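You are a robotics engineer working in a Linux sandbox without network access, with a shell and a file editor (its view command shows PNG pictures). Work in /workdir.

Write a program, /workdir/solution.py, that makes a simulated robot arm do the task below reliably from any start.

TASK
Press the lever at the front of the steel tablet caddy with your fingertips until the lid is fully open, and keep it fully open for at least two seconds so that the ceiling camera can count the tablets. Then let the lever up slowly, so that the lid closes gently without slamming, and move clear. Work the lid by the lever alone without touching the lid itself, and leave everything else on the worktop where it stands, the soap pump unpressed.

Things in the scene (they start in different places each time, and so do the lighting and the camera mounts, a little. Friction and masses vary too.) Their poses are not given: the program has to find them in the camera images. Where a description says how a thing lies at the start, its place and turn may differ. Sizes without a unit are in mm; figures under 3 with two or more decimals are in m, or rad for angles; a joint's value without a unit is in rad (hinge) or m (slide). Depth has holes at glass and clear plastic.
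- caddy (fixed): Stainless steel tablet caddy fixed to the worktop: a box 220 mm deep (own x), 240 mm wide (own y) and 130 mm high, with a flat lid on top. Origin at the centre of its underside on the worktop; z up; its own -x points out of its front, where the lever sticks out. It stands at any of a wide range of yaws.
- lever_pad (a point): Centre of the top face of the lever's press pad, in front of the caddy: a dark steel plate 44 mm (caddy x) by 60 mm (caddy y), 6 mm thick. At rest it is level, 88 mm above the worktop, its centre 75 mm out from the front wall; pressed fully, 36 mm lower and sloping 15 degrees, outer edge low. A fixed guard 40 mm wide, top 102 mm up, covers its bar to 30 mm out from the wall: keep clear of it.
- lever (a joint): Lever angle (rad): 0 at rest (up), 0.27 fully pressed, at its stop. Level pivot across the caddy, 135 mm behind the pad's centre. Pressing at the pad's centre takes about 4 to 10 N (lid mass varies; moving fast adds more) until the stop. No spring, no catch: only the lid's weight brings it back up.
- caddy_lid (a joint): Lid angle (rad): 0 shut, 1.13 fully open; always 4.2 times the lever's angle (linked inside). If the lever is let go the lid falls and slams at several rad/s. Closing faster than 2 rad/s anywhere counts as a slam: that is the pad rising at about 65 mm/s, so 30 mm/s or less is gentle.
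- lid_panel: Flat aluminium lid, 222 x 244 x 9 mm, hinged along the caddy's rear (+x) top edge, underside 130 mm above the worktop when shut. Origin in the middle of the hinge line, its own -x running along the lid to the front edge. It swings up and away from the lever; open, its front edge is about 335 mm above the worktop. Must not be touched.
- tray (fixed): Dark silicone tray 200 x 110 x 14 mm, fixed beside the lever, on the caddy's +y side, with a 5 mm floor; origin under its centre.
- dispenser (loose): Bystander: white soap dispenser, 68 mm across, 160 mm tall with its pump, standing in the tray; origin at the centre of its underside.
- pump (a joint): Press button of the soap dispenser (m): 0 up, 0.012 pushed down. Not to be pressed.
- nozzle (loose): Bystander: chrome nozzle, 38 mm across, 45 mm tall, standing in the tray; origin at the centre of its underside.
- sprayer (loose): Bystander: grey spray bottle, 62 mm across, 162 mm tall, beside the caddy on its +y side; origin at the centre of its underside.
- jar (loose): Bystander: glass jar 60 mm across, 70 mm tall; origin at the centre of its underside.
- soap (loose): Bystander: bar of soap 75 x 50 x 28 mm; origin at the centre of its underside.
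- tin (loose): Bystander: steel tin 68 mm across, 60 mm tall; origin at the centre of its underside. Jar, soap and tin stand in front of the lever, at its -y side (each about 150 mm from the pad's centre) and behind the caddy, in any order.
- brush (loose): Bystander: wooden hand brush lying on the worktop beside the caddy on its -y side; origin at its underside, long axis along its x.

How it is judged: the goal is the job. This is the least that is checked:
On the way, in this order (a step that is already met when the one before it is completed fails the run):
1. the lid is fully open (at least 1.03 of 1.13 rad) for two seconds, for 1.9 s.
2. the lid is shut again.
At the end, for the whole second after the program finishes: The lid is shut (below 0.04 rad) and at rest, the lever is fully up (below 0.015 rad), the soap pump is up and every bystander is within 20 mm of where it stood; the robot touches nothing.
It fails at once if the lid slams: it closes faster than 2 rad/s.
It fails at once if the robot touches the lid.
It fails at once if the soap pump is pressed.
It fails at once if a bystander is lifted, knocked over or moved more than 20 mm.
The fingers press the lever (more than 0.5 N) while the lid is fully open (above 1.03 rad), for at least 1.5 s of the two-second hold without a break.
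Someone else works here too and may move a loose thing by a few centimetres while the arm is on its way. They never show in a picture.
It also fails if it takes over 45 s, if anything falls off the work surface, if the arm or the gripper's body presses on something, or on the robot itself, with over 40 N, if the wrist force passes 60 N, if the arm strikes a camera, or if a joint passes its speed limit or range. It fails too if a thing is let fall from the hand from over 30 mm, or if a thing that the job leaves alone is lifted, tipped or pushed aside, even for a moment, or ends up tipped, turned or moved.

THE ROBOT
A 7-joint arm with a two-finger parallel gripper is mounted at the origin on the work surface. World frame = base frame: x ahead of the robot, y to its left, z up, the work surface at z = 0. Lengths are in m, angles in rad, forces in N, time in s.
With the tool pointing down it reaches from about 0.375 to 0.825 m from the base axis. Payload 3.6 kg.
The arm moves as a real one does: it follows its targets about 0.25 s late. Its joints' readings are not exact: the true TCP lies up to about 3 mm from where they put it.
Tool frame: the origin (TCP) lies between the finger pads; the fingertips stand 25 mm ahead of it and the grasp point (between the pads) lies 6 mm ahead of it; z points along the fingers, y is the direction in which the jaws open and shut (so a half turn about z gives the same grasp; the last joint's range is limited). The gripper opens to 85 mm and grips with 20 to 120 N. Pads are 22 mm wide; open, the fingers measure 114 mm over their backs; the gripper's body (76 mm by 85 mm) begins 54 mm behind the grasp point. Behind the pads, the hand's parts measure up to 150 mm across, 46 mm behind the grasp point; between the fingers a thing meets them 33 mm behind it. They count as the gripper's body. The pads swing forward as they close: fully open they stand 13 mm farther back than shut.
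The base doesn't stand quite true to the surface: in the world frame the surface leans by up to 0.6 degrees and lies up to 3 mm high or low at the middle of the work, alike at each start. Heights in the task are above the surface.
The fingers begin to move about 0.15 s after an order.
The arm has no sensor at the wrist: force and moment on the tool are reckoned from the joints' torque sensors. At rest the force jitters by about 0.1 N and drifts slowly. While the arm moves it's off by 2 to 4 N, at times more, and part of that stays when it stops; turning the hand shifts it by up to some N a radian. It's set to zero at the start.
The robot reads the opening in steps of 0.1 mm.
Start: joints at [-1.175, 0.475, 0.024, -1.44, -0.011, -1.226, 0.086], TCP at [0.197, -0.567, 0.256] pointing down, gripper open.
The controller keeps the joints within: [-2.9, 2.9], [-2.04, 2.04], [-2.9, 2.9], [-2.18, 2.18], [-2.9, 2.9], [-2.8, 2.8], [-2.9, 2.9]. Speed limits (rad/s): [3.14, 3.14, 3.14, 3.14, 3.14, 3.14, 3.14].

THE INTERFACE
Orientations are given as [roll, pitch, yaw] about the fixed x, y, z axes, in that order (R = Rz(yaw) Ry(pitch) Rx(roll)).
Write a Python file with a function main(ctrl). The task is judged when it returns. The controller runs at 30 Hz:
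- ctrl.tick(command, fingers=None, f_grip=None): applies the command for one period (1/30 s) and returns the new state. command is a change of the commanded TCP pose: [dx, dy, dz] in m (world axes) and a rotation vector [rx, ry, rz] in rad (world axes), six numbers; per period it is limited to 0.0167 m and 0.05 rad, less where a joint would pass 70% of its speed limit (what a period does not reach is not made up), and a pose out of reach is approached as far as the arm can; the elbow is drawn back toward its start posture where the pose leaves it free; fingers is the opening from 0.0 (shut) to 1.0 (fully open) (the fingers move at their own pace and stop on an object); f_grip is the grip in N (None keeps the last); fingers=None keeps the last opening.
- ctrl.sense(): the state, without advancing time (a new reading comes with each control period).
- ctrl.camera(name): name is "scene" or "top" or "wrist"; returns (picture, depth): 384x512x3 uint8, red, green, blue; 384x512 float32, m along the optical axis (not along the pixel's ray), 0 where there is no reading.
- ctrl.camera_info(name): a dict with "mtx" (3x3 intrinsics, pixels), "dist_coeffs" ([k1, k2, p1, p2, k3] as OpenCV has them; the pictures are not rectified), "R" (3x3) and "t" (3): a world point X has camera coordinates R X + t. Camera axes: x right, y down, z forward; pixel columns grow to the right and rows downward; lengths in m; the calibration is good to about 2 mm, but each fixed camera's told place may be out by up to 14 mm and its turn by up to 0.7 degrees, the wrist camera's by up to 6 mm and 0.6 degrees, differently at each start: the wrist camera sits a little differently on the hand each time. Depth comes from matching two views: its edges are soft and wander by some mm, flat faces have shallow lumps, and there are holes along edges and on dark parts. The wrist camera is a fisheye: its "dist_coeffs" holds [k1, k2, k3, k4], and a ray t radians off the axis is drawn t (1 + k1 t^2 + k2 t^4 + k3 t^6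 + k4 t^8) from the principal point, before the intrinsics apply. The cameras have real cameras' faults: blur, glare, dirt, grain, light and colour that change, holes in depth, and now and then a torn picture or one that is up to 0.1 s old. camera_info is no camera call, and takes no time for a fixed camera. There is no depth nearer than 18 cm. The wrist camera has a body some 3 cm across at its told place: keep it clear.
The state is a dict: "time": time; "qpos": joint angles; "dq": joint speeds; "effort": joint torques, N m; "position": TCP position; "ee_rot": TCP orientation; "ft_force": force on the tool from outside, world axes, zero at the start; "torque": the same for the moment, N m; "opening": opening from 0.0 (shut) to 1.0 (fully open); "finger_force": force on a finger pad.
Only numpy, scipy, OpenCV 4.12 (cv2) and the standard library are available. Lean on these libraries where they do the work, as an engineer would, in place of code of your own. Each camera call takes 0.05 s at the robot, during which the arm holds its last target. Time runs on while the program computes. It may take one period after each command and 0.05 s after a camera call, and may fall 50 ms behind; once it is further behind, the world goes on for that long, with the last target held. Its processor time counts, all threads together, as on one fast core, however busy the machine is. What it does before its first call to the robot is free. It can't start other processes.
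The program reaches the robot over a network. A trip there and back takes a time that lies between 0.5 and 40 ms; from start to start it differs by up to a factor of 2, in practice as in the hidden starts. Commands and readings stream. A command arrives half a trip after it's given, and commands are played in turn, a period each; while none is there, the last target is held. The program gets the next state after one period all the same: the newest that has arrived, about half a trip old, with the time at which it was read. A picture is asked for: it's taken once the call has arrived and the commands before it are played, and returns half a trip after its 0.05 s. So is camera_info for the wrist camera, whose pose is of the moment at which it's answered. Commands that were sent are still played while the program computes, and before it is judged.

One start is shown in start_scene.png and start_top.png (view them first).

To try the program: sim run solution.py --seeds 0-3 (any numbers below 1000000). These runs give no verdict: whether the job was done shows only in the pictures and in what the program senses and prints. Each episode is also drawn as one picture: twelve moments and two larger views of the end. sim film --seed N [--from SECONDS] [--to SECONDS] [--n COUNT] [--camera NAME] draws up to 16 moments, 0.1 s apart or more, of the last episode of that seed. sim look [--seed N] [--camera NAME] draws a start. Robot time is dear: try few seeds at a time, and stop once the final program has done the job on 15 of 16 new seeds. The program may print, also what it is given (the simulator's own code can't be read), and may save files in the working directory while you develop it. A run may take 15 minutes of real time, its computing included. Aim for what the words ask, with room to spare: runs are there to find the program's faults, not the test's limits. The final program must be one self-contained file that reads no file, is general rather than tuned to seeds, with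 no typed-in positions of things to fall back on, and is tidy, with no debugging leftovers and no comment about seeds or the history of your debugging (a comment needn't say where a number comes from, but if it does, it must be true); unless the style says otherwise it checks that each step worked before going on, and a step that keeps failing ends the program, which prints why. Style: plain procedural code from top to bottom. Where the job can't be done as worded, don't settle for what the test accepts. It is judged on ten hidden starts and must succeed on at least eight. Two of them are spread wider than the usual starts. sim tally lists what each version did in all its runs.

View /workdir/start_scene.png

View /workdir/start_top.png

```bash
cd /workdir; ls -la; sim --help; sim run --help; sim look --help; sim film --help; nproc; python3 -c "import matplotlib; print(matplotlib.__version__)"; python3 -V
```

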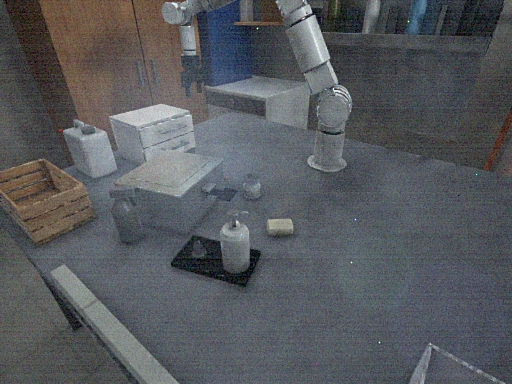

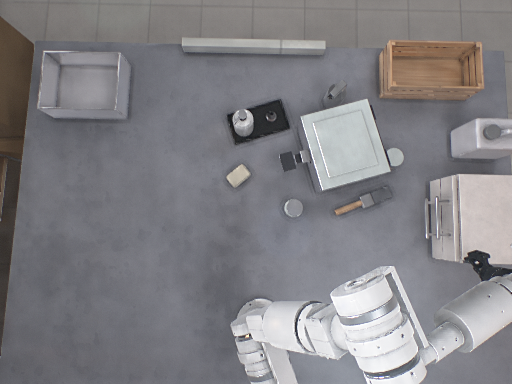

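```text
total 672
drwxr-xr-x  3 agent agent   4096 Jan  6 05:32 .
drwxr-xr-x 23 root  root    4096 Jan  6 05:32 ..
drwxr-xr-x  2 agent agent   4096 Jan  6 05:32 pics
-rw-r--r--  1 agent agent 404908 Jan  1  1970 start_scene.png
-rw-r--r--  1 agent agent 266515 Jan  1  1970 start_top.png
usage: sim [-h] {run,look,film,tally} ...

positional arguments:
  {run,look,film,tally}

options:
  -h, --help            show this help message and exit
usage: sim run [-h] [--seeds SEEDS] [--film] program

positional arguments:
  program

options:
  -h, --help     show this help message and exit
  --seeds SEEDS
  --film
usage: sim look [-h] [--seed SEED] [--camera CAMERA]

options:
  -h, --help       show this help message and exit
  --seed SEED
  --camera CAMERA
usage: sim film [-h] [--seed SEED] [--from START] [--to STOP] [--n N]
                [--camera CAMERA]

options:
  -h, --help       show this help message and exit
  --seed SEED
  --from START
  --to STOP
  --n N
  --camera CAMERA
4
Python 3.13.15
Traceback (most recent call last):
  File "<string>", line 1, in <module>
    import matplotlib; print(matplotlib.__version__)
    ^^^^^^^^^^^^^^^^^
ModuleNotFoundError: No module named 'matplotlib'
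```

```bash
cd /workdir; for s in 1 2 3 4 5 6; do sim look --seed $s --camera top; done; sim look --seed 1 --camera wrist; ls pics; sim tally
```

```text
picture: /workdir/pics/look_1.png
picture: /workdir/pics/look_2.png
picture: /workdir/pics/look_3.png
picture: /workdir/pics/look_4.png
picture: /workdir/pics/look_5.png
picture: /workdir/pics/look_6.png
picture: /workdir/pics/look_7.png
look_1.png
look_2.png
look_3.png
look_4.png
look_5.png
look_6.png
look_7.png
no runs yet
```

```bash
cd /workdir; python3 -c "
import cv2,numpy as np
I=[cv2.imread(f'pics/look_{i}.png') for i in range(1,8)]
print([i.shape for i in I])
cv2.imwrite('m.png',np.vstack([np.hstack(I[:3]),np.hstack(I[3:6])]))"
```

View /workdir/m.png

View /workdir/pics/look_7.png

```text
[(384, 512, 3), (384, 512, 3), (384, 512, 3), (384, 512, 3), (384, 512, 3), (384, 512, 3), (384, 512, 3)]
```

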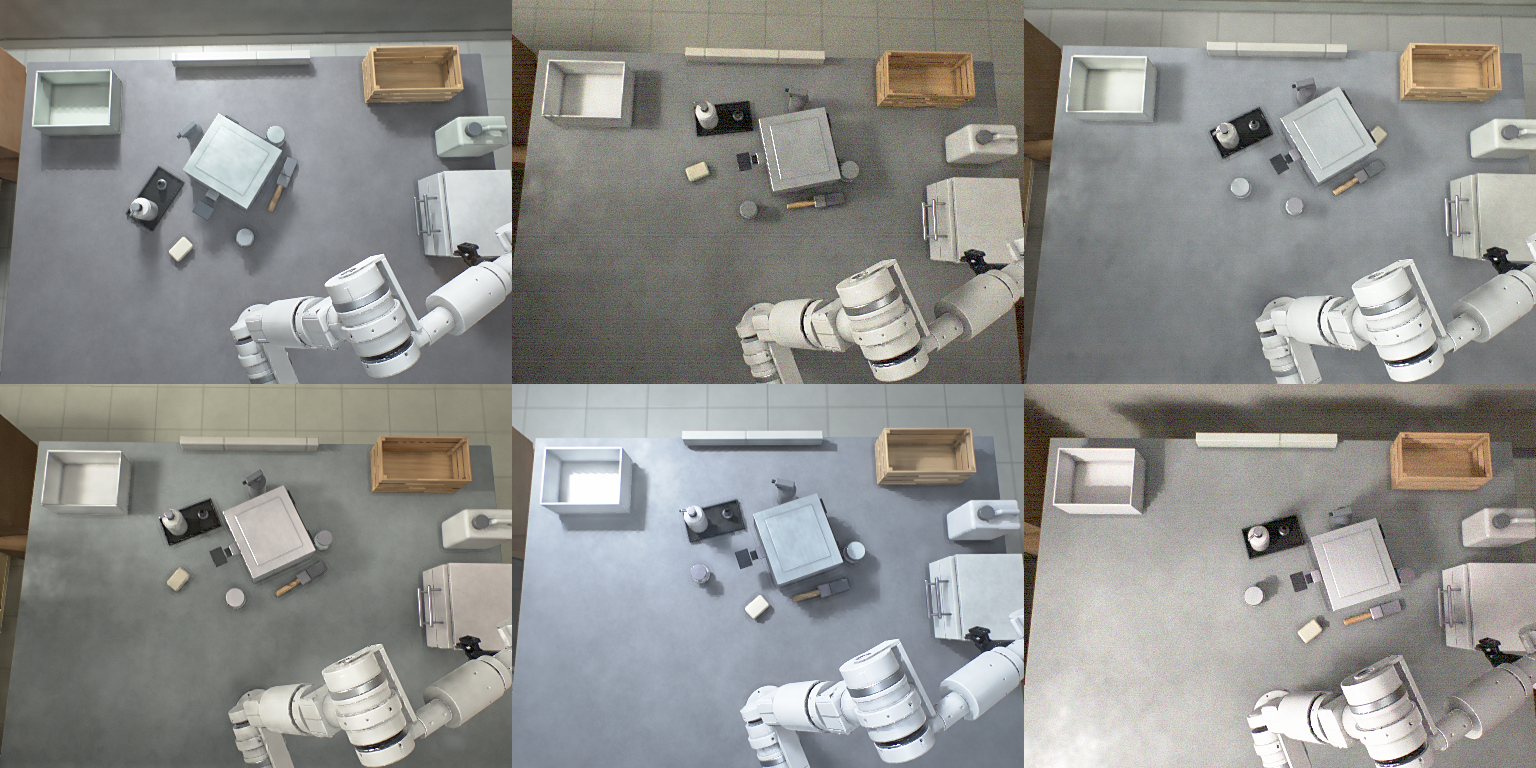

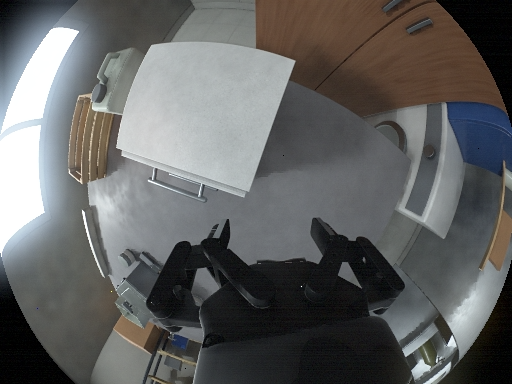

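```bash
cd /workdir; mkdir -p d; cat > grab.py <<'E'
import numpy as np, pickle, time, os
def main(ctrl):
    out={'s':ctrl.sense()}
    for n in ['top','scene','wrist']:
        out[n]=[ctrl.camera(n) for _ in range(4)]
        out[n+'_info']=ctrl.camera_info(n)
    print(out['s']); print({k:v for k,v in out.items() if 'info' in k}); print(ctrl.sense()['time'])
    k=len(os.listdir('d'))
    pickle.dump(out,open(f'd/g{time.time_ns()}.pkl','wb'))
E
sim run grab.py --seeds 1-3; ls d
```

```text
seed 1: ran (2.11 s)
  peaks (forces smoothed over 0.04 s; joint_speed as a share of its limit): {'wrist_N': 0.02, 'joint_speed': 0.0}
  printed:
    {'time': 0.0, 'qpos': array([-1.17641043,  0.47555462,  0.02642515, -1.44382462, -0.00818694,
           -1.2271608 ,  0.08515027]), 'dq': array([-6.03077959e-04, -5.75730254e-04,  6.48564176e-04,  9.50052469e-04,
           -3.86839649e-05, -1.11105483e-04,  1.04577090e-04]), 'effort': array([-5.89129675e-02, -4.82163364e+01, -2.43498973e+00,  1.37512935e+01,
           -1.20259798e+00,  8.24158087e-02,  5.43976598e-03]), 'position': array([ 0.19805778, -0.56445916,  0.25461633]), 'ee_rot': array([-3.137611  ,  0.00513761, -1.23484195]), 'ft_force': array([0., 0., 0.]), 'torque': array([ 0.00592297, -0.01355148,  0.00400934]), 'finger_force': 0.0, 'opening': 0.9995901639344263}
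    {'top_info': {'mtx': array([[391.672,   0.   , 253.028],
           [  0.   , 391.672, 173.652],
           [  0.   ,   0.   ,   1.   ]]), 'dist_coeffs': array([0., 0., 0., 0., 0.]), 'R': array([[-0.01961342, -0.99971632, -0.01351241],
           [-0.98443213,  0.02167112, -0.17442405],
           [ 0.1746674 ,  0.00988099, -0.98457791]]), 't': array([0.04359292, 0.50522146, 1.29301792])}, 'scene_info': {'mtx': array([[281.73333333,   0.        , 262.73733333],
           [  0.        , 281.73333333, 185.80933333],
           [  0.        ,   0.        ,   1.        ]]), 'dist_coeffs': array([0., 0., 0., 0., 0.]), 'R': array([[-0.60463775,  0.79640762,  0.01216943],
           [ 0.42799735,  0.33774786, -0.83829866],
           [-0.67173765, -0.50165853, -0.54507546]]), 't': array([ 0.27588909, -0.15371635,  1.1677694 ])}, 'wrist_info': {'mtx': array([[143.168     ,   0.        , 255.89466667],
           [  0.        , 143.168     , 192.58266667],
           [  0.        ,   0.        ,   1.        ]]), 'dist_coeffs': array([ 0.07109, -0.02798,  0.00305, -0.00044]), 'R': array([[-0.94417859, -0.32940379, -0.00446453],
           [-0.31703572,  0.90487785,  0.28405005],
           [-0.08952731,  0.26960939, -0.95879906]]), 't': array([0.02095665, 0.5352426 , 0.54709276])}}
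    0.8
seed 2: ran (2.07 s)
  peaks (forces smoothed over 0.04 s; joint_speed as a share of its limit): {'wrist_N': 0.02, 'joint_speed': 0.0}
  printed:
    {'time': 0.0, 'qpos': array([-1.17640469,  0.47555477,  0.02642789, -1.44382077, -0.00819158,
           -1.22715738,  0.08515311]), 'dq': array([ 0.00047661, -0.0002841 ,  0.00029741, -0.00021515, -0.00012892,
           -0.00048406, -0.00012137]), 'effort': array([-5.98254385e-02, -4.82218310e+01, -2.44393642e+00,  1.37441025e+01,
           -1.20629036e+00,  8.05229975e-02, -9.41412976e-04]), 'position': array([ 0.19806238, -0.56446072,  0.25461777]), 'ee_rot': array([-3.13761351,  0.00513023, -1.23483511]), 'ft_force': array([0., 0., 0.]), 'torque': array([ 0.00149168,  0.00778219, -0.00423847]), 'finger_force': 0.0, 'opening': 0.9995901639344263}
    {'top_info': {'mtx': array([[391.672,   0.   , 253.028],
           [  0.   , 391.672, 173.652],
           [  0.   ,   0.   ,   1.   ]]), 'dist_coeffs': array([0., 0., 0., 0., 0.]), 'R': array([[ 0.01312654, -0.99972308,  0.01953069],
           [-0.98462214, -0.01632623, -0.17393302],
           [ 0.17420372, -0.01694722, -0.98456379]]), 't': array([0.00223214, 0.52622273, 1.30473017])}, 'scene_info': {'mtx': array([[281.73333333,   0.        , 262.73733333],
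           [  0.        , 281.73333333, 185.80933333],
           [  0.        ,   0.        ,   1.        ]]), 'dist_coeffs': array([0., 0., 0., 0., 0.]), 'R': array([[-0.63441525,  0.77287882, -0.01325202],
           [ 0.43076989,  0.33925729, -0.83626658],
           [-0.64183688, -0.53624885, -0.54816292]]), 't': array([ 0.31139089, -0.1533797 ,  1.19020423])}, 'wrist_info': {'mtx': array([[143.168     ,   0.        , 255.89466667],
           [  0.        , 143.168     , 192.58266667],
           [  0.        ,   0.        ,   1.        ]]), 'dist_coeffs': array([ 0.07109, -0.02798,  0.00305, -0.00044]), 'R': array([[-0.94417897, -0.32940271, -0.00446392],
           [-0.31703455,  0.90487833,  0.28404983],
           [-0.08952748,  0.26960909, -0.95879913]]), 't': array([0.02094375, 0.53524932, 0.5470931 ])}}
    0.7667
seed 3: ran (2.13 s)
  peaks (forces smoothed over 0.04 s; joint_speed as a share of its limit): {'wrist_N': 0.02, 'joint_speed': 0.0}
  printed:
    {'time': 0.0, 'qpos': array([-1.17640883,  0.475554  ,  0.02642363, -1.44382126, -0.0081812 ,
           -1.22716305,  0.08515446]), 'dq': array([ 9.50770571e-05, -1.39837465e-04, -2.84866607e-04, -4.49684931e-05,
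           -4.83038939e-04, -1.11066644e-03, -2.16685887e-04]), 'effort': array([-5.37479946e-02, -4.82192747e+01, -2.44081115e+00,  1.37386357e+01,
           -1.20644599e+00,  8.39974755e-02,  6.68908900e-03]), 'position': array([ 0.19805958, -0.56445899,  0.25461773]), 'ee_rot': array([-3.13760622,  0.00513632, -1.23484785]), 'ft_force': array([0., 0., 0.]), 'torque': array([-0.00394199, -0.00548008, -0.00838   ]), 'finger_force': 0.0, 'opening': 0.9995901639344263}
    {'top_info': {'mtx': array([[391.672,   0.   , 253.028],
           [  0.   , 391.672, 173.652],
           [  0.   ,   0.   ,   1.   ]]), 'dist_coeffs': array([0., 0., 0., 0., 0.]), 'R': array([[ 0.0234949 , -0.99971282, -0.00471937],
           [-0.989418  , -0.02257635, -0.14332596],
           [ 0.14317826,  0.00803686, -0.98966428]]), 't': array([0.01600556, 0.49718767, 1.31751509])}, 'scene_info': {'mtx': array([[281.73333333,   0.        , 262.73733333],
           [  0.        , 281.73333333, 185.80933333],
           [  0.        ,   0.        ,   1.        ]]), 'dist_coeffs': array([0., 0., 0., 0., 0.]), 'R': array([[-0.62720967,  0.77882166, -0.0066969 ],
           [ 0.43337863,  0.34184332, -0.83386216],
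           [-0.64714062, -0.52590871, -0.5519321 ]]), 't': array([ 0.3096339 , -0.15311754,  1.18800141])}, 'wrist_info': {'mtx': array([[143.168     ,   0.        , 255.89466667],
           [  0.        , 143.168     , 192.58266667],
           [  0.        ,   0.        ,   1.        ]]), 'dist_coeffs': array([ 0.07109, -0.02798,  0.00305, -0.00044]), 'R': array([[-0.94417872, -0.32940343, -0.00446402],
           [-0.31703524,  0.90487803,  0.28404999],
           [-0.08952764,  0.26960921, -0.95879908]]), 't': array([0.02095467, 0.53524384, 0.54709439])}}
    0.825
3 run
g1799213587199453469.pkl
g1799213587263900915.pkl
g1799213587288394532.pkl
```

```bash
cd /workdir; cat > v.py <<'E'
import pickle,glob,numpy as np,cv2
from scipy.spatial.transform import Rotation as Ro
rows=[]
for f in sorted(glob.glob('d/g*')):
    o=pickle.load(open(f,'rb'))
    r=[]
    for n in ['top','scene']:
        I=o[n+'_info'];K=I['mtx'];im,d=o[n][0]
        v,u=np.mgrid[:384,:512]
        P=(np.stack([(u-K[0,2])/K[0,0]*d,(v-K[1,2])/K[1,1]*d,d],-1)-I['t'])@I['R']
        c=cv2.applyColorMap(np.clip((P[...,2]+.03)/.25*255,0,255).astype(np.uint8),cv2.COLORMAP_TURBO);c[d==0]=0
        r.append(c)
        if n=='top':
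            r.append(cv2.resize(c[60:252,130:386],None,fx=2,fy=2,interpolation=0))
            r.append(cv2.resize(im[60:252,130:386,::-1],None,fx=2,fy=2,interpolation=0))
    rows.append(np.hstack(r))
    I=o['wrist_info'];s=o['s'];Rt=Ro.from_euler('xyz',s['ee_rot']).as_matrix()
    print(Rt.T@(-I['R'].T@I['t']-s['position']),Rt.T@I['R'].T)
cv2.imwrite('m.png',np.vstack(rows))
E
python3 v.py
```

View /workdir/m.png

```text
[ 0.06980374 -0.01865978 -0.11827699] [[-2.63921024e-04 -9.60253620e-01 -2.79128851e-01]
 [ 9.99999847e-01 -1.17717786e-04 -5.40546251e-04]
 [ 4.86203064e-04 -2.79128951e-01  9.60253504e-01]]
[ 0.06979925 -0.01867784 -0.1182803 ] [[-2.55899869e-04 -9.60255609e-01 -2.79122015e-01]
 [ 9.99999850e-01 -1.10558800e-04 -5.36450424e-04]
 [ 4.84270134e-04 -2.79122110e-01  9.60255494e-01]]
[ 0.06980049 -0.01867501 -0.11827998] [[-2.50399236e-04 -9.60255262e-01 -2.79123215e-01]
 [ 9.99999854e-01 -1.06760030e-04 -5.29810175e-04]
 [ 4.78953805e-04 -2.79123307e-01  9.60255148e-01]]
```

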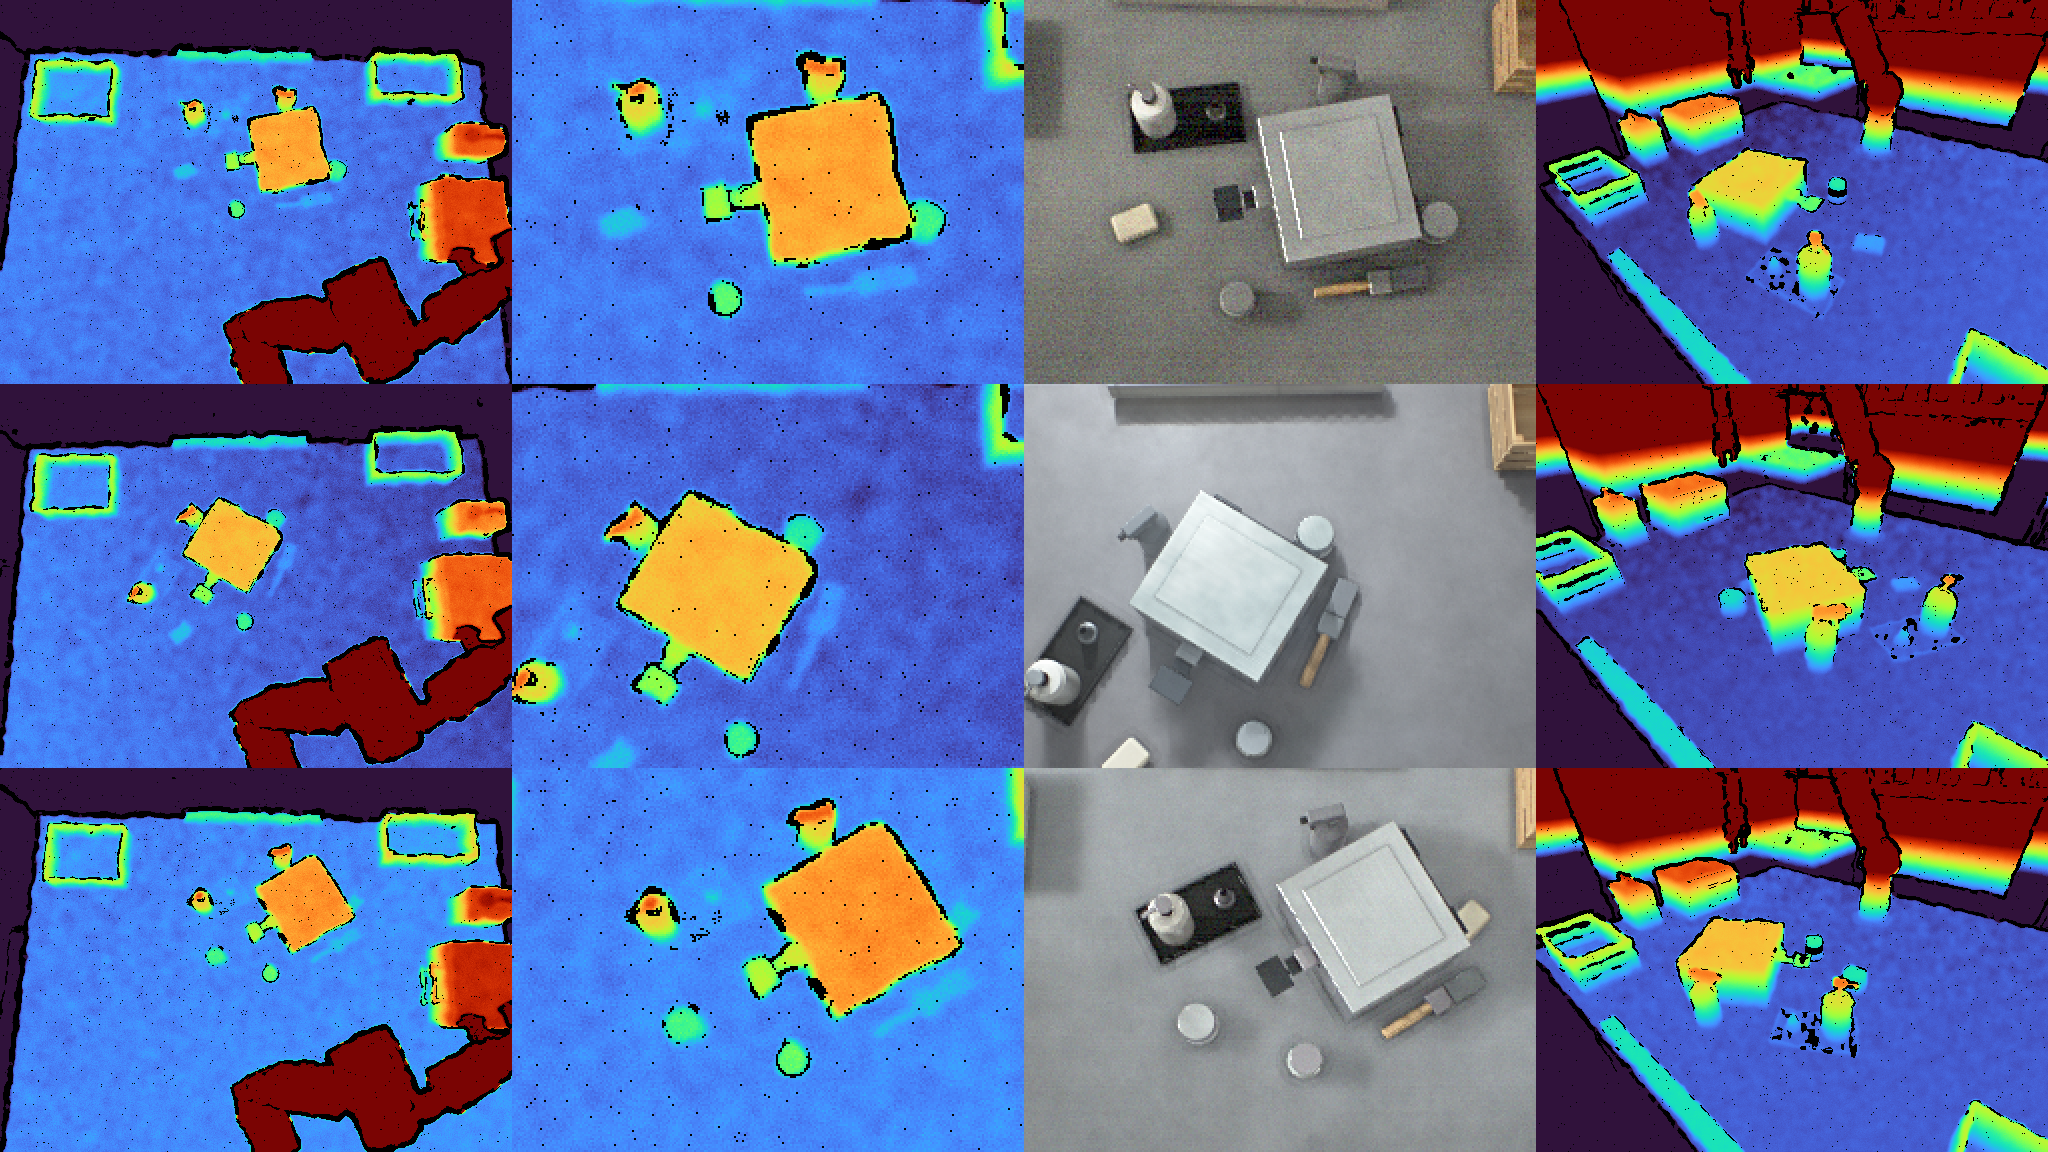

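```bash
cd /workdir; cat > base.py <<'E'
import cv2
import numpy as np
from scipy.optimize import least_squares
from scipy.spatial.transform import Rotation

DT = 1 / 30
LID_SIZE = np.array([0.222, 0.244])
LID_TOP = 0.139
PAD_SIZE = np.array([0.044, 0.060])
PAD_TOP = 0.088
PAD_TO_LID = 0.184
CELL = 0.002

def rays_of(info, shape):
    rows, cols = np.indices(shape)
    pixels = np.stack([cols, rows], -1).reshape(-1, 2).astype(float)
    K, dist = np.asarray(info["mtx"]), np.asarray(info["dist_coeffs"])
    if len(dist) == 4:
        plane = (pixels - K[:2, 2]) / np.diag(K)[:2]
        drawn = np.maximum(np.linalg.norm(plane, axis=1), 1e-9)
        t = np.linspace(0, 1.3, 200)
        angle = np.interp(drawn, t * np.polyval([*dist[::-1], 1], t * t), t, right=np.nan)
        xy = plane * (np.tan(angle) / drawn)[:, None]
    else:
        xy = cv2.undistortPoints(pixels[:, None], K, dist)[:, 0]
    return np.column_stack([xy, np.ones(len(xy))])

def cloud_of(depths, info):
    stack = np.sort(np.stack(depths).reshape(len(depths), -1), axis=0)
    holes = (stack == 0).sum(0)
    depth = np.take_along_axis(stack, np.minimum((holes + len(stack)) // 2, len(stack) - 1)[None], 0)[0]
    points = rays_of(info, depths[0].shape) * depth[:, None]
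    points = points[(depth > 0) & np.isfinite(points[:, 0])]
    return (points - info["t"]) @ info["R"]

def fit_worktop(points):
    near = points[(np.abs(points[:, 2]) < 0.04) & (np.hypot(points[:,0],points[:,1])<1.0)][::7]
    A = np.column_stack([near[:, :2], np.ones(len(near))])
    plane = np.array([0, 0, np.median(near[:, 2])])
    for band in (0.02, 0.01, 0.006, 0.004):
        on = np.abs(near[:, 2] - A @ plane) < band
        plane = np.linalg.lstsq(A[on], near[on, 2], rcond=None)[0]
    return plane

def rot2(a): return np.array([[np.cos(a),-np.sin(a)],[np.sin(a),np.cos(a)]])

def find_caddy(points):
    plane = fit_worktop(points)
    h = points[:, 2] - points[:, :2] @ plane[:2] - plane[2]
    xy = points[:, :2]
    level = xy[(np.abs(h - LID_TOP) < 0.015) & (np.abs(xy).max(1) < 1.1)]
    c=0.005
    grid = np.zeros((441, 441), np.uint8)
    ij = np.round((level + 1.1) / c).astype(int)
    grid[ij[:, 1], ij[:, 0]] = 1
    grid = cv2.morphologyEx(grid, cv2.MORPH_CLOSE, np.ones((3, 3)))
    grid = cv2.morphologyEx(grid, cv2.MORPH_OPEN, cv2.getStructuringElement(cv2.MORPH_ELLIPSE, (13, 13)))
    best=None
    for con in cv2.findContours(grid, cv2.RETR_EXTERNAL, cv2.CHAIN_APPROX_NONE)[0]:
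        centre, size, deg = cv2.minAreaRect(con)
        if np.abs(np.sort(size) * c - LID_SIZE).max() > 0.03: continue
        centre = np.array(centre) * c - 1.1
        for k in range(4):
            yaw = np.radians(deg) + k * np.pi / 2
            loc = (xy - centre) @ rot2(yaw) + [PAD_TO_LID, 0]
            ins = (np.abs(loc) < PAD_SIZE / 2).all(1)
            sc = np.mean(np.abs(h[ins] - PAD_TOP) < 0.012) if ins.sum()>10 else 0
            print(np.array(size)*c,np.degrees(yaw),sc)
            if best is None or sc > best[0]: best = (sc, centre - rot2(yaw)[:, 0] * PAD_TO_LID, (yaw+np.pi)%(2*np.pi)-np.pi)
    return best

def hold(ctrl, seconds, fingers=None):
    for _ in range(round(seconds / DT)):
        s = ctrl.tick(np.zeros(6), fingers)
    return s

def rot_of(s): return Rotation.from_euler("xyz", s["ee_rot"])
def down(yaw): return Rotation.from_euler("xyz", [np.pi, 0, yaw])
E
cat > t.py <<'E'
from base import *
import pickle,glob
for f in sorted(glob.glob('d/g*')):
    o=pickle.load(open(f,'rb'))
    for n in ['top','scene']:
        P=cloud_of([d for _,d in o[n]],o[n+'_info']);print(n,fit_worktop(P),find_caddy(P))
E
python3 t.py
```

```text
[0.24430857 0.23012619] 11.689370155334473 0.0
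[0.24430857 0.23012619] 101.68937015533447 0.0
[0.24430857 0.23012619] 191.68937015533447 0.04868913857677903
[0.24430857 0.23012619] 281.6893701553345 0.5196850393700787
top [0.00446351 0.00583496 0.00319376] (np.float64(0.5196850393700787), array([0.55847618, 0.07611623]), np.float64(-1.3667783300999492))
[0.25344971 0.23162151] 14.03624439239502 0
[0.25344971 0.23162151] 104.03624439239502 0
[0.25344971 0.23162151] 194.03624439239502 0.13691683569979715
[0.25344971 0.23162151] 284.036244392395 0.45789473684210524
scene [ 4.66648838e-05  1.49079793e-02 -1.08571526e-02] (np.float64(0.45789473684210524), array([0.5352265 , 0.08159452]), np.float64(-1.3258176475330128))
[0.24389639 0.22446053] 58.570438385009766 0.0
[0.24389639 0.22446053] 148.57043838500977 0.0
[0.24389639 0.22446053] 238.57043838500977 0.06037735849056604
[0.24389639 0.22446053] 328.57043838500977 0.5869565217391305
top [-0.00402086  0.01369093 -0.0002971 ] (np.float64(0.5869565217391305), array([0.38257484, 0.19412092]), np.float64(-0.5485493326400057))
scene [ 0.00151626  0.00987788 -0.01235153] None
[0.23793335 0.22651733] 32.7352294921875 0.0
[0.23793335 0.22651733] 122.73522949218749 0.0
[0.23793335 0.22651733] 212.7352294921875 0.06172839506172839
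[0.23793335 0.22651733] 302.7352294921875 0.5056179775280899
top [-0.00260927 -0.00425742  0.01379147] (np.float64(0.5056179775280899), array([0.51643932, 0.02109451]), np.float64(-0.9994587907602721))
scene [ 0.00263977 -0.00038224 -0.00554407] None
```

```bash
cd /workdir; cat base.py > p1.py; cat >> p1.py <<'E'

import pickle,time
LOG=[]
def move(ctrl, goal, yaw, speed=0.3, R=None):
    s=ctrl.sense(); p0=np.array(s['position']); R0=rot_of(s)
    a0=np.arctan2(p0[1],p0[0]); a1=np.arctan2(goal[1],goal[0])
    y0=a0+(s['ee_rot'][2]-a0+np.pi)%(2*np.pi)-np.pi
    R1=down(yaw) if R is None else R
    rest=(Rotation.from_euler('z',y0-yaw)*R1*R0.inv()).as_rotvec()
    T=max(np.linalg.norm(goal-p0)/speed,abs(yaw-y0)/0.9,np.linalg.norm(rest)/0.5,0.4)
    n=int(T/DT); pp,RR=p0,R0
    r0,r1=np.hypot(*p0[:2]),np.hypot(*goal[:2])
    for i in range(1,n+1):
        u=(1-np.cos(np.pi*i/n))/2
        a=a0+u*(a1-a0); r=r0+u*(r1-r0)
        p=np.array([r*np.cos(a),r*np.sin(a),p0[2]+u*(goal[2]-p0[2])])
        Rn=Rotation.from_euler('z',u*(yaw-y0))*Rotation.from_rotvec(u*rest)*R0
        s=ctrl.tick(np.r_[p-pp,(Rn*RR.inv()).as_rotvec()],0.0); pp,RR=p,Rn; LOG.append(s)
    for i in range(18): s=ctrl.tick(np.zeros(6)); LOG.append(s)
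    print('moved',s['time'],np.round((s['position']-goal)*1e3,1),np.round((rot_of(s)*R1.inv()).as_rotvec(),3),np.round(s['qpos'],2),np.round(s['ft_force'],1))
def snap(ctrl,n,k=4):
    return dict(fr=[ctrl.camera(n) for _ in range(k)],info=ctrl.camera_info(n),s=ctrl.sense())
def main(ctrl):
    o={}
    o['top']=snap(ctrl,'top')
    _,pad,yaw=find_caddy(cloud_of([d for _,d in o['top']['fr']],o['top']['info']))
    o['est']=pad,yaw
    s=ctrl.sense()
    move(ctrl,s['position']+[0,0,0.1],s['ee_rot'][2])
    move(ctrl,np.r_[pad,0.30],yaw)
    move(ctrl,np.r_[pad,0.24],yaw)
    o['w0']=snap(ctrl,'wrist')
    move(ctrl,np.r_[pad,0.24],yaw+np.pi/2)
    o['w1']=snap(ctrl,'wrist')
    az=np.arctan2(pad[1],pad[0])
    move(ctrl,np.r_[pad,0.24],min(yaw+np.pi,az+2.75))
    o['w2']=snap(ctrl,'wrist')
    o['top2']=snap(ctrl,'top',1)
    o['log']=LOG
    pickle.dump(o,open(f'd/p{time.time_ns()}.pkl','wb'))
E
sim run p1.py --seeds 1-3
```

```text
seed 1: ran (12.44 s, 0.1 s of it while the program computed)
  peaks (forces smoothed over 0.04 s; joint_speed as a share of its limit): {'wrist_N': 1.94, 'joint_speed': 0.43}
  printed:
    [0.24389639 0.22446053] 58.570438385009766 0.0
    [0.24389639 0.22446053] 148.57043838500977 0.0
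    [0.24389639 0.22446053] 238.57043838500977 0.06037735849056604
    [0.24389639 0.22446053] 328.57043838500977 0.5869565217391305
    moved 1.3583 [ 0.4 -1.5  0.2] [-0.005  0.002  0.001] [-1.18  0.42  0.04 -1.27 -0.02 -1.45  0.09] [0.7 1.2 1.6]
    moved 4.5583 [ -8.8 -21.2   2.5] [-0.002 -0.001 -0.003] [ 0.26  0.04  0.3  -1.9  -0.01 -1.21  1.12] [ 1.5  4.  -2.2]
    moved 5.5583 [1.1 1.1 0.8] [ 0.001 -0.001  0.002] [ 0.41  0.14  0.19 -1.95 -0.03 -1.05  1.16] [2.5 4.2 1.6]
    moved 8.175 [1.3 0.9 1. ] [ 0.002  0.002 -0.001] [ 0.46  0.15  0.13 -1.94 -0.02 -1.05 -0.42] [0.6 8.8 1.8]
    moved 10.7833 [-0.2 -0.2 -0.3] [-0.001  0.001 -0.002] [ 0.49  0.16  0.1  -1.94 -0.02 -1.05 -1.99] [-4.9  6.2  0.3]
seed 2: ran (12.22 s, 0.08 s of it while the program computed)
  peaks (forces smoothed over 0.04 s; joint_speed as a share of its limit): {'wrist_N': 1.91, 'joint_speed': 0.42}
  printed:
    [0.24430857 0.23012619] 11.689370155334473 0.0
    [0.24430857 0.23012619] 101.68937015533447 0.0
    [0.24430857 0.23012619] 191.68937015533447 0.04868913857677903
    [0.24430857 0.23012619] 281.6893701553345 0.5196850393700787
    moved 1.3333 [ 0.4 -1.5  0.2] [-0.005  0.002  0.001] [-1.18  0.42  0.04 -1.27 -0.02 -1.45  0.09] [-0.1 -0.9  1.8]
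    moved 4.3667 [-3.9 -5.   2.9] [-0.002 -0.002 -0.003] [ 0.09  0.34  0.17 -1.51 -0.06 -1.29  1.63] [ 2.4 -2.   1.8]
    moved 5.3667 [ 0.6  0.7 -0.3] [0.    0.002 0.001] [ 0.14  0.41  0.11 -1.59 -0.05 -1.15  1.62] [-0.6 -0.9  0.8]
    moved 7.975 [-0.4 -0.3 -0.8] [ 0.     0.002 -0.001] [ 0.04  0.39  0.24 -1.62 -0.1  -1.15  0.1 ] [-0.7  0.4 -0.8]
    moved 10.575 [-0.5 -1.2 -0.5] [-0.001 -0.    -0.003] [ 0.    0.38  0.29 -1.63 -0.12 -1.14 -1.45] [-2.8 -0.7 -1.7]
seed 3: ran (12.07 s, 0.1 s of it while the program computed)
  peaks (forces smoothed over 0.04 s; joint_speed as a share of its limit): {'wrist_N': 1.96, 'joint_speed': 0.42}
  printed:
    [0.23793335 0.22651733] 32.7352294921875 0.0
    [0.23793335 0.22651733] 122.73522949218749 0.0
    [0.23793335 0.22651733] 212.7352294921875 0.06172839506172839
    [0.23793335 0.22651733] 302.7352294921875 0.5056179775280899
    moved 1.3667 [ 0.4 -1.5  0.2] [-0.005  0.002  0.001] [-1.18  0.42  0.04 -1.27 -0.02 -1.45  0.09] [-0.4 -1.2 -2.5]
    moved 4.1667 [-3.7 -4.   2.5] [-0.002 -0.002 -0.003] [-0.04  0.25  0.2  -1.65 -0.05 -1.25  1.18] [-1.2  0.2 -1.7]
    moved 5.1667 [1.  0.6 0. ] [0.001 0.001 0.001] [ 0.03  0.32  0.12 -1.72 -0.04 -1.11  1.17] [-0.4 -0.1 -3.1]
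    moved 7.7833 [-0.1 -0.1 -0.5] [ 0.001  0.002 -0.001] [-0.03  0.31  0.2  -1.74 -0.07 -1.1  -0.37] [-2.2 -1.6 -3. ]
    moved 10.4083 [-1.1 -0.2 -1. ] [-0.002  0.002 -0.002] [-0.05  0.3   0.24 -1.75 -0.08 -1.1  -1.93] [-2.5 -3.  -2.8]
seed 1 drawn, picture: /workdir/pics/film_6_1.png
seed 2 drawn, picture: /workdir/pics/film_6_2.png
seed 3 drawn, picture: /workdir/pics/film_6_3.png
3 run
```

```bash
cd /workdir; cat > v2.py <<'E'
from base import *
import pickle,glob
rows=[]
for f in sorted(glob.glob('d/p*')):
    o=pickle.load(open(f,'rb')); pad,yaw=o['est']; r=[];r2=[]
    for n in ['w0','w1','w2']:
        r.append(o[n]['fr'][0][0][...,::-1])
        P=cloud_of([d for _,d in o[n]['fr']],o[n]['info']); pl=fit_worktop(P[np.linalg.norm(P[:,:2]-pad,axis=1)<.35]); print(pl,pl@[*pad,1])
        h=P[:,2]-P[:,:2]@pl[:2]-pl[2]; L=(P[:,:2]-pad)@rot2(yaw)
        im=np.zeros((384,512,3),np.uint8); col=cv2.applyColorMap(np.clip((h+.02)/.2*255,0,255).astype(np.uint8),cv2.COLORMAP_TURBO)[:,0]
        for i in np.argsort(h):
            if abs(L[i]).max()<.4: cv2.circle(im,(int(L[i,0]*1000+170),int(192-L[i,1]*1000)),1,col[i].tolist(),-1)
        cv2.rectangle(im,(148,162),(192,222),(255,255,255));r2.append(im)
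    r.append(o['top2']['fr'][0][0][...,::-1]);r2.append(r2[0]*0)
    rows+= [np.hstack(r),np.hstack(r2)]
cv2.imwrite('m.png',np.vstack(rows))
E
python3 v2.py
```

View /workdir/m.png

View /workdir/pics/film_6_1.png

```text
[-0.00497575  0.00927429  0.00338515] 0.0010111185405789762
[-0.00990344  0.00311652  0.00723229] 0.0021835097821790283
[-0.00605799 -0.00512638  0.00527073] 0.0020340078088617345
[-0.01026081  0.00141843  0.00758225] 0.0019597988687673
[-0.00346203 -0.00438463  0.00535792] 0.0030907137325503604
[8.21304083e-04 5.22360545e-05 2.62415584e-03] 0.00308681061769364
[-0.00790805  0.00327023  0.00260491] 0.00021430677741811387
[-0.00792845 -0.00287452  0.00458106] 0.0009898280955099206
[-0.00259705 -0.00520956  0.00310873] 0.0011038827148656914
```

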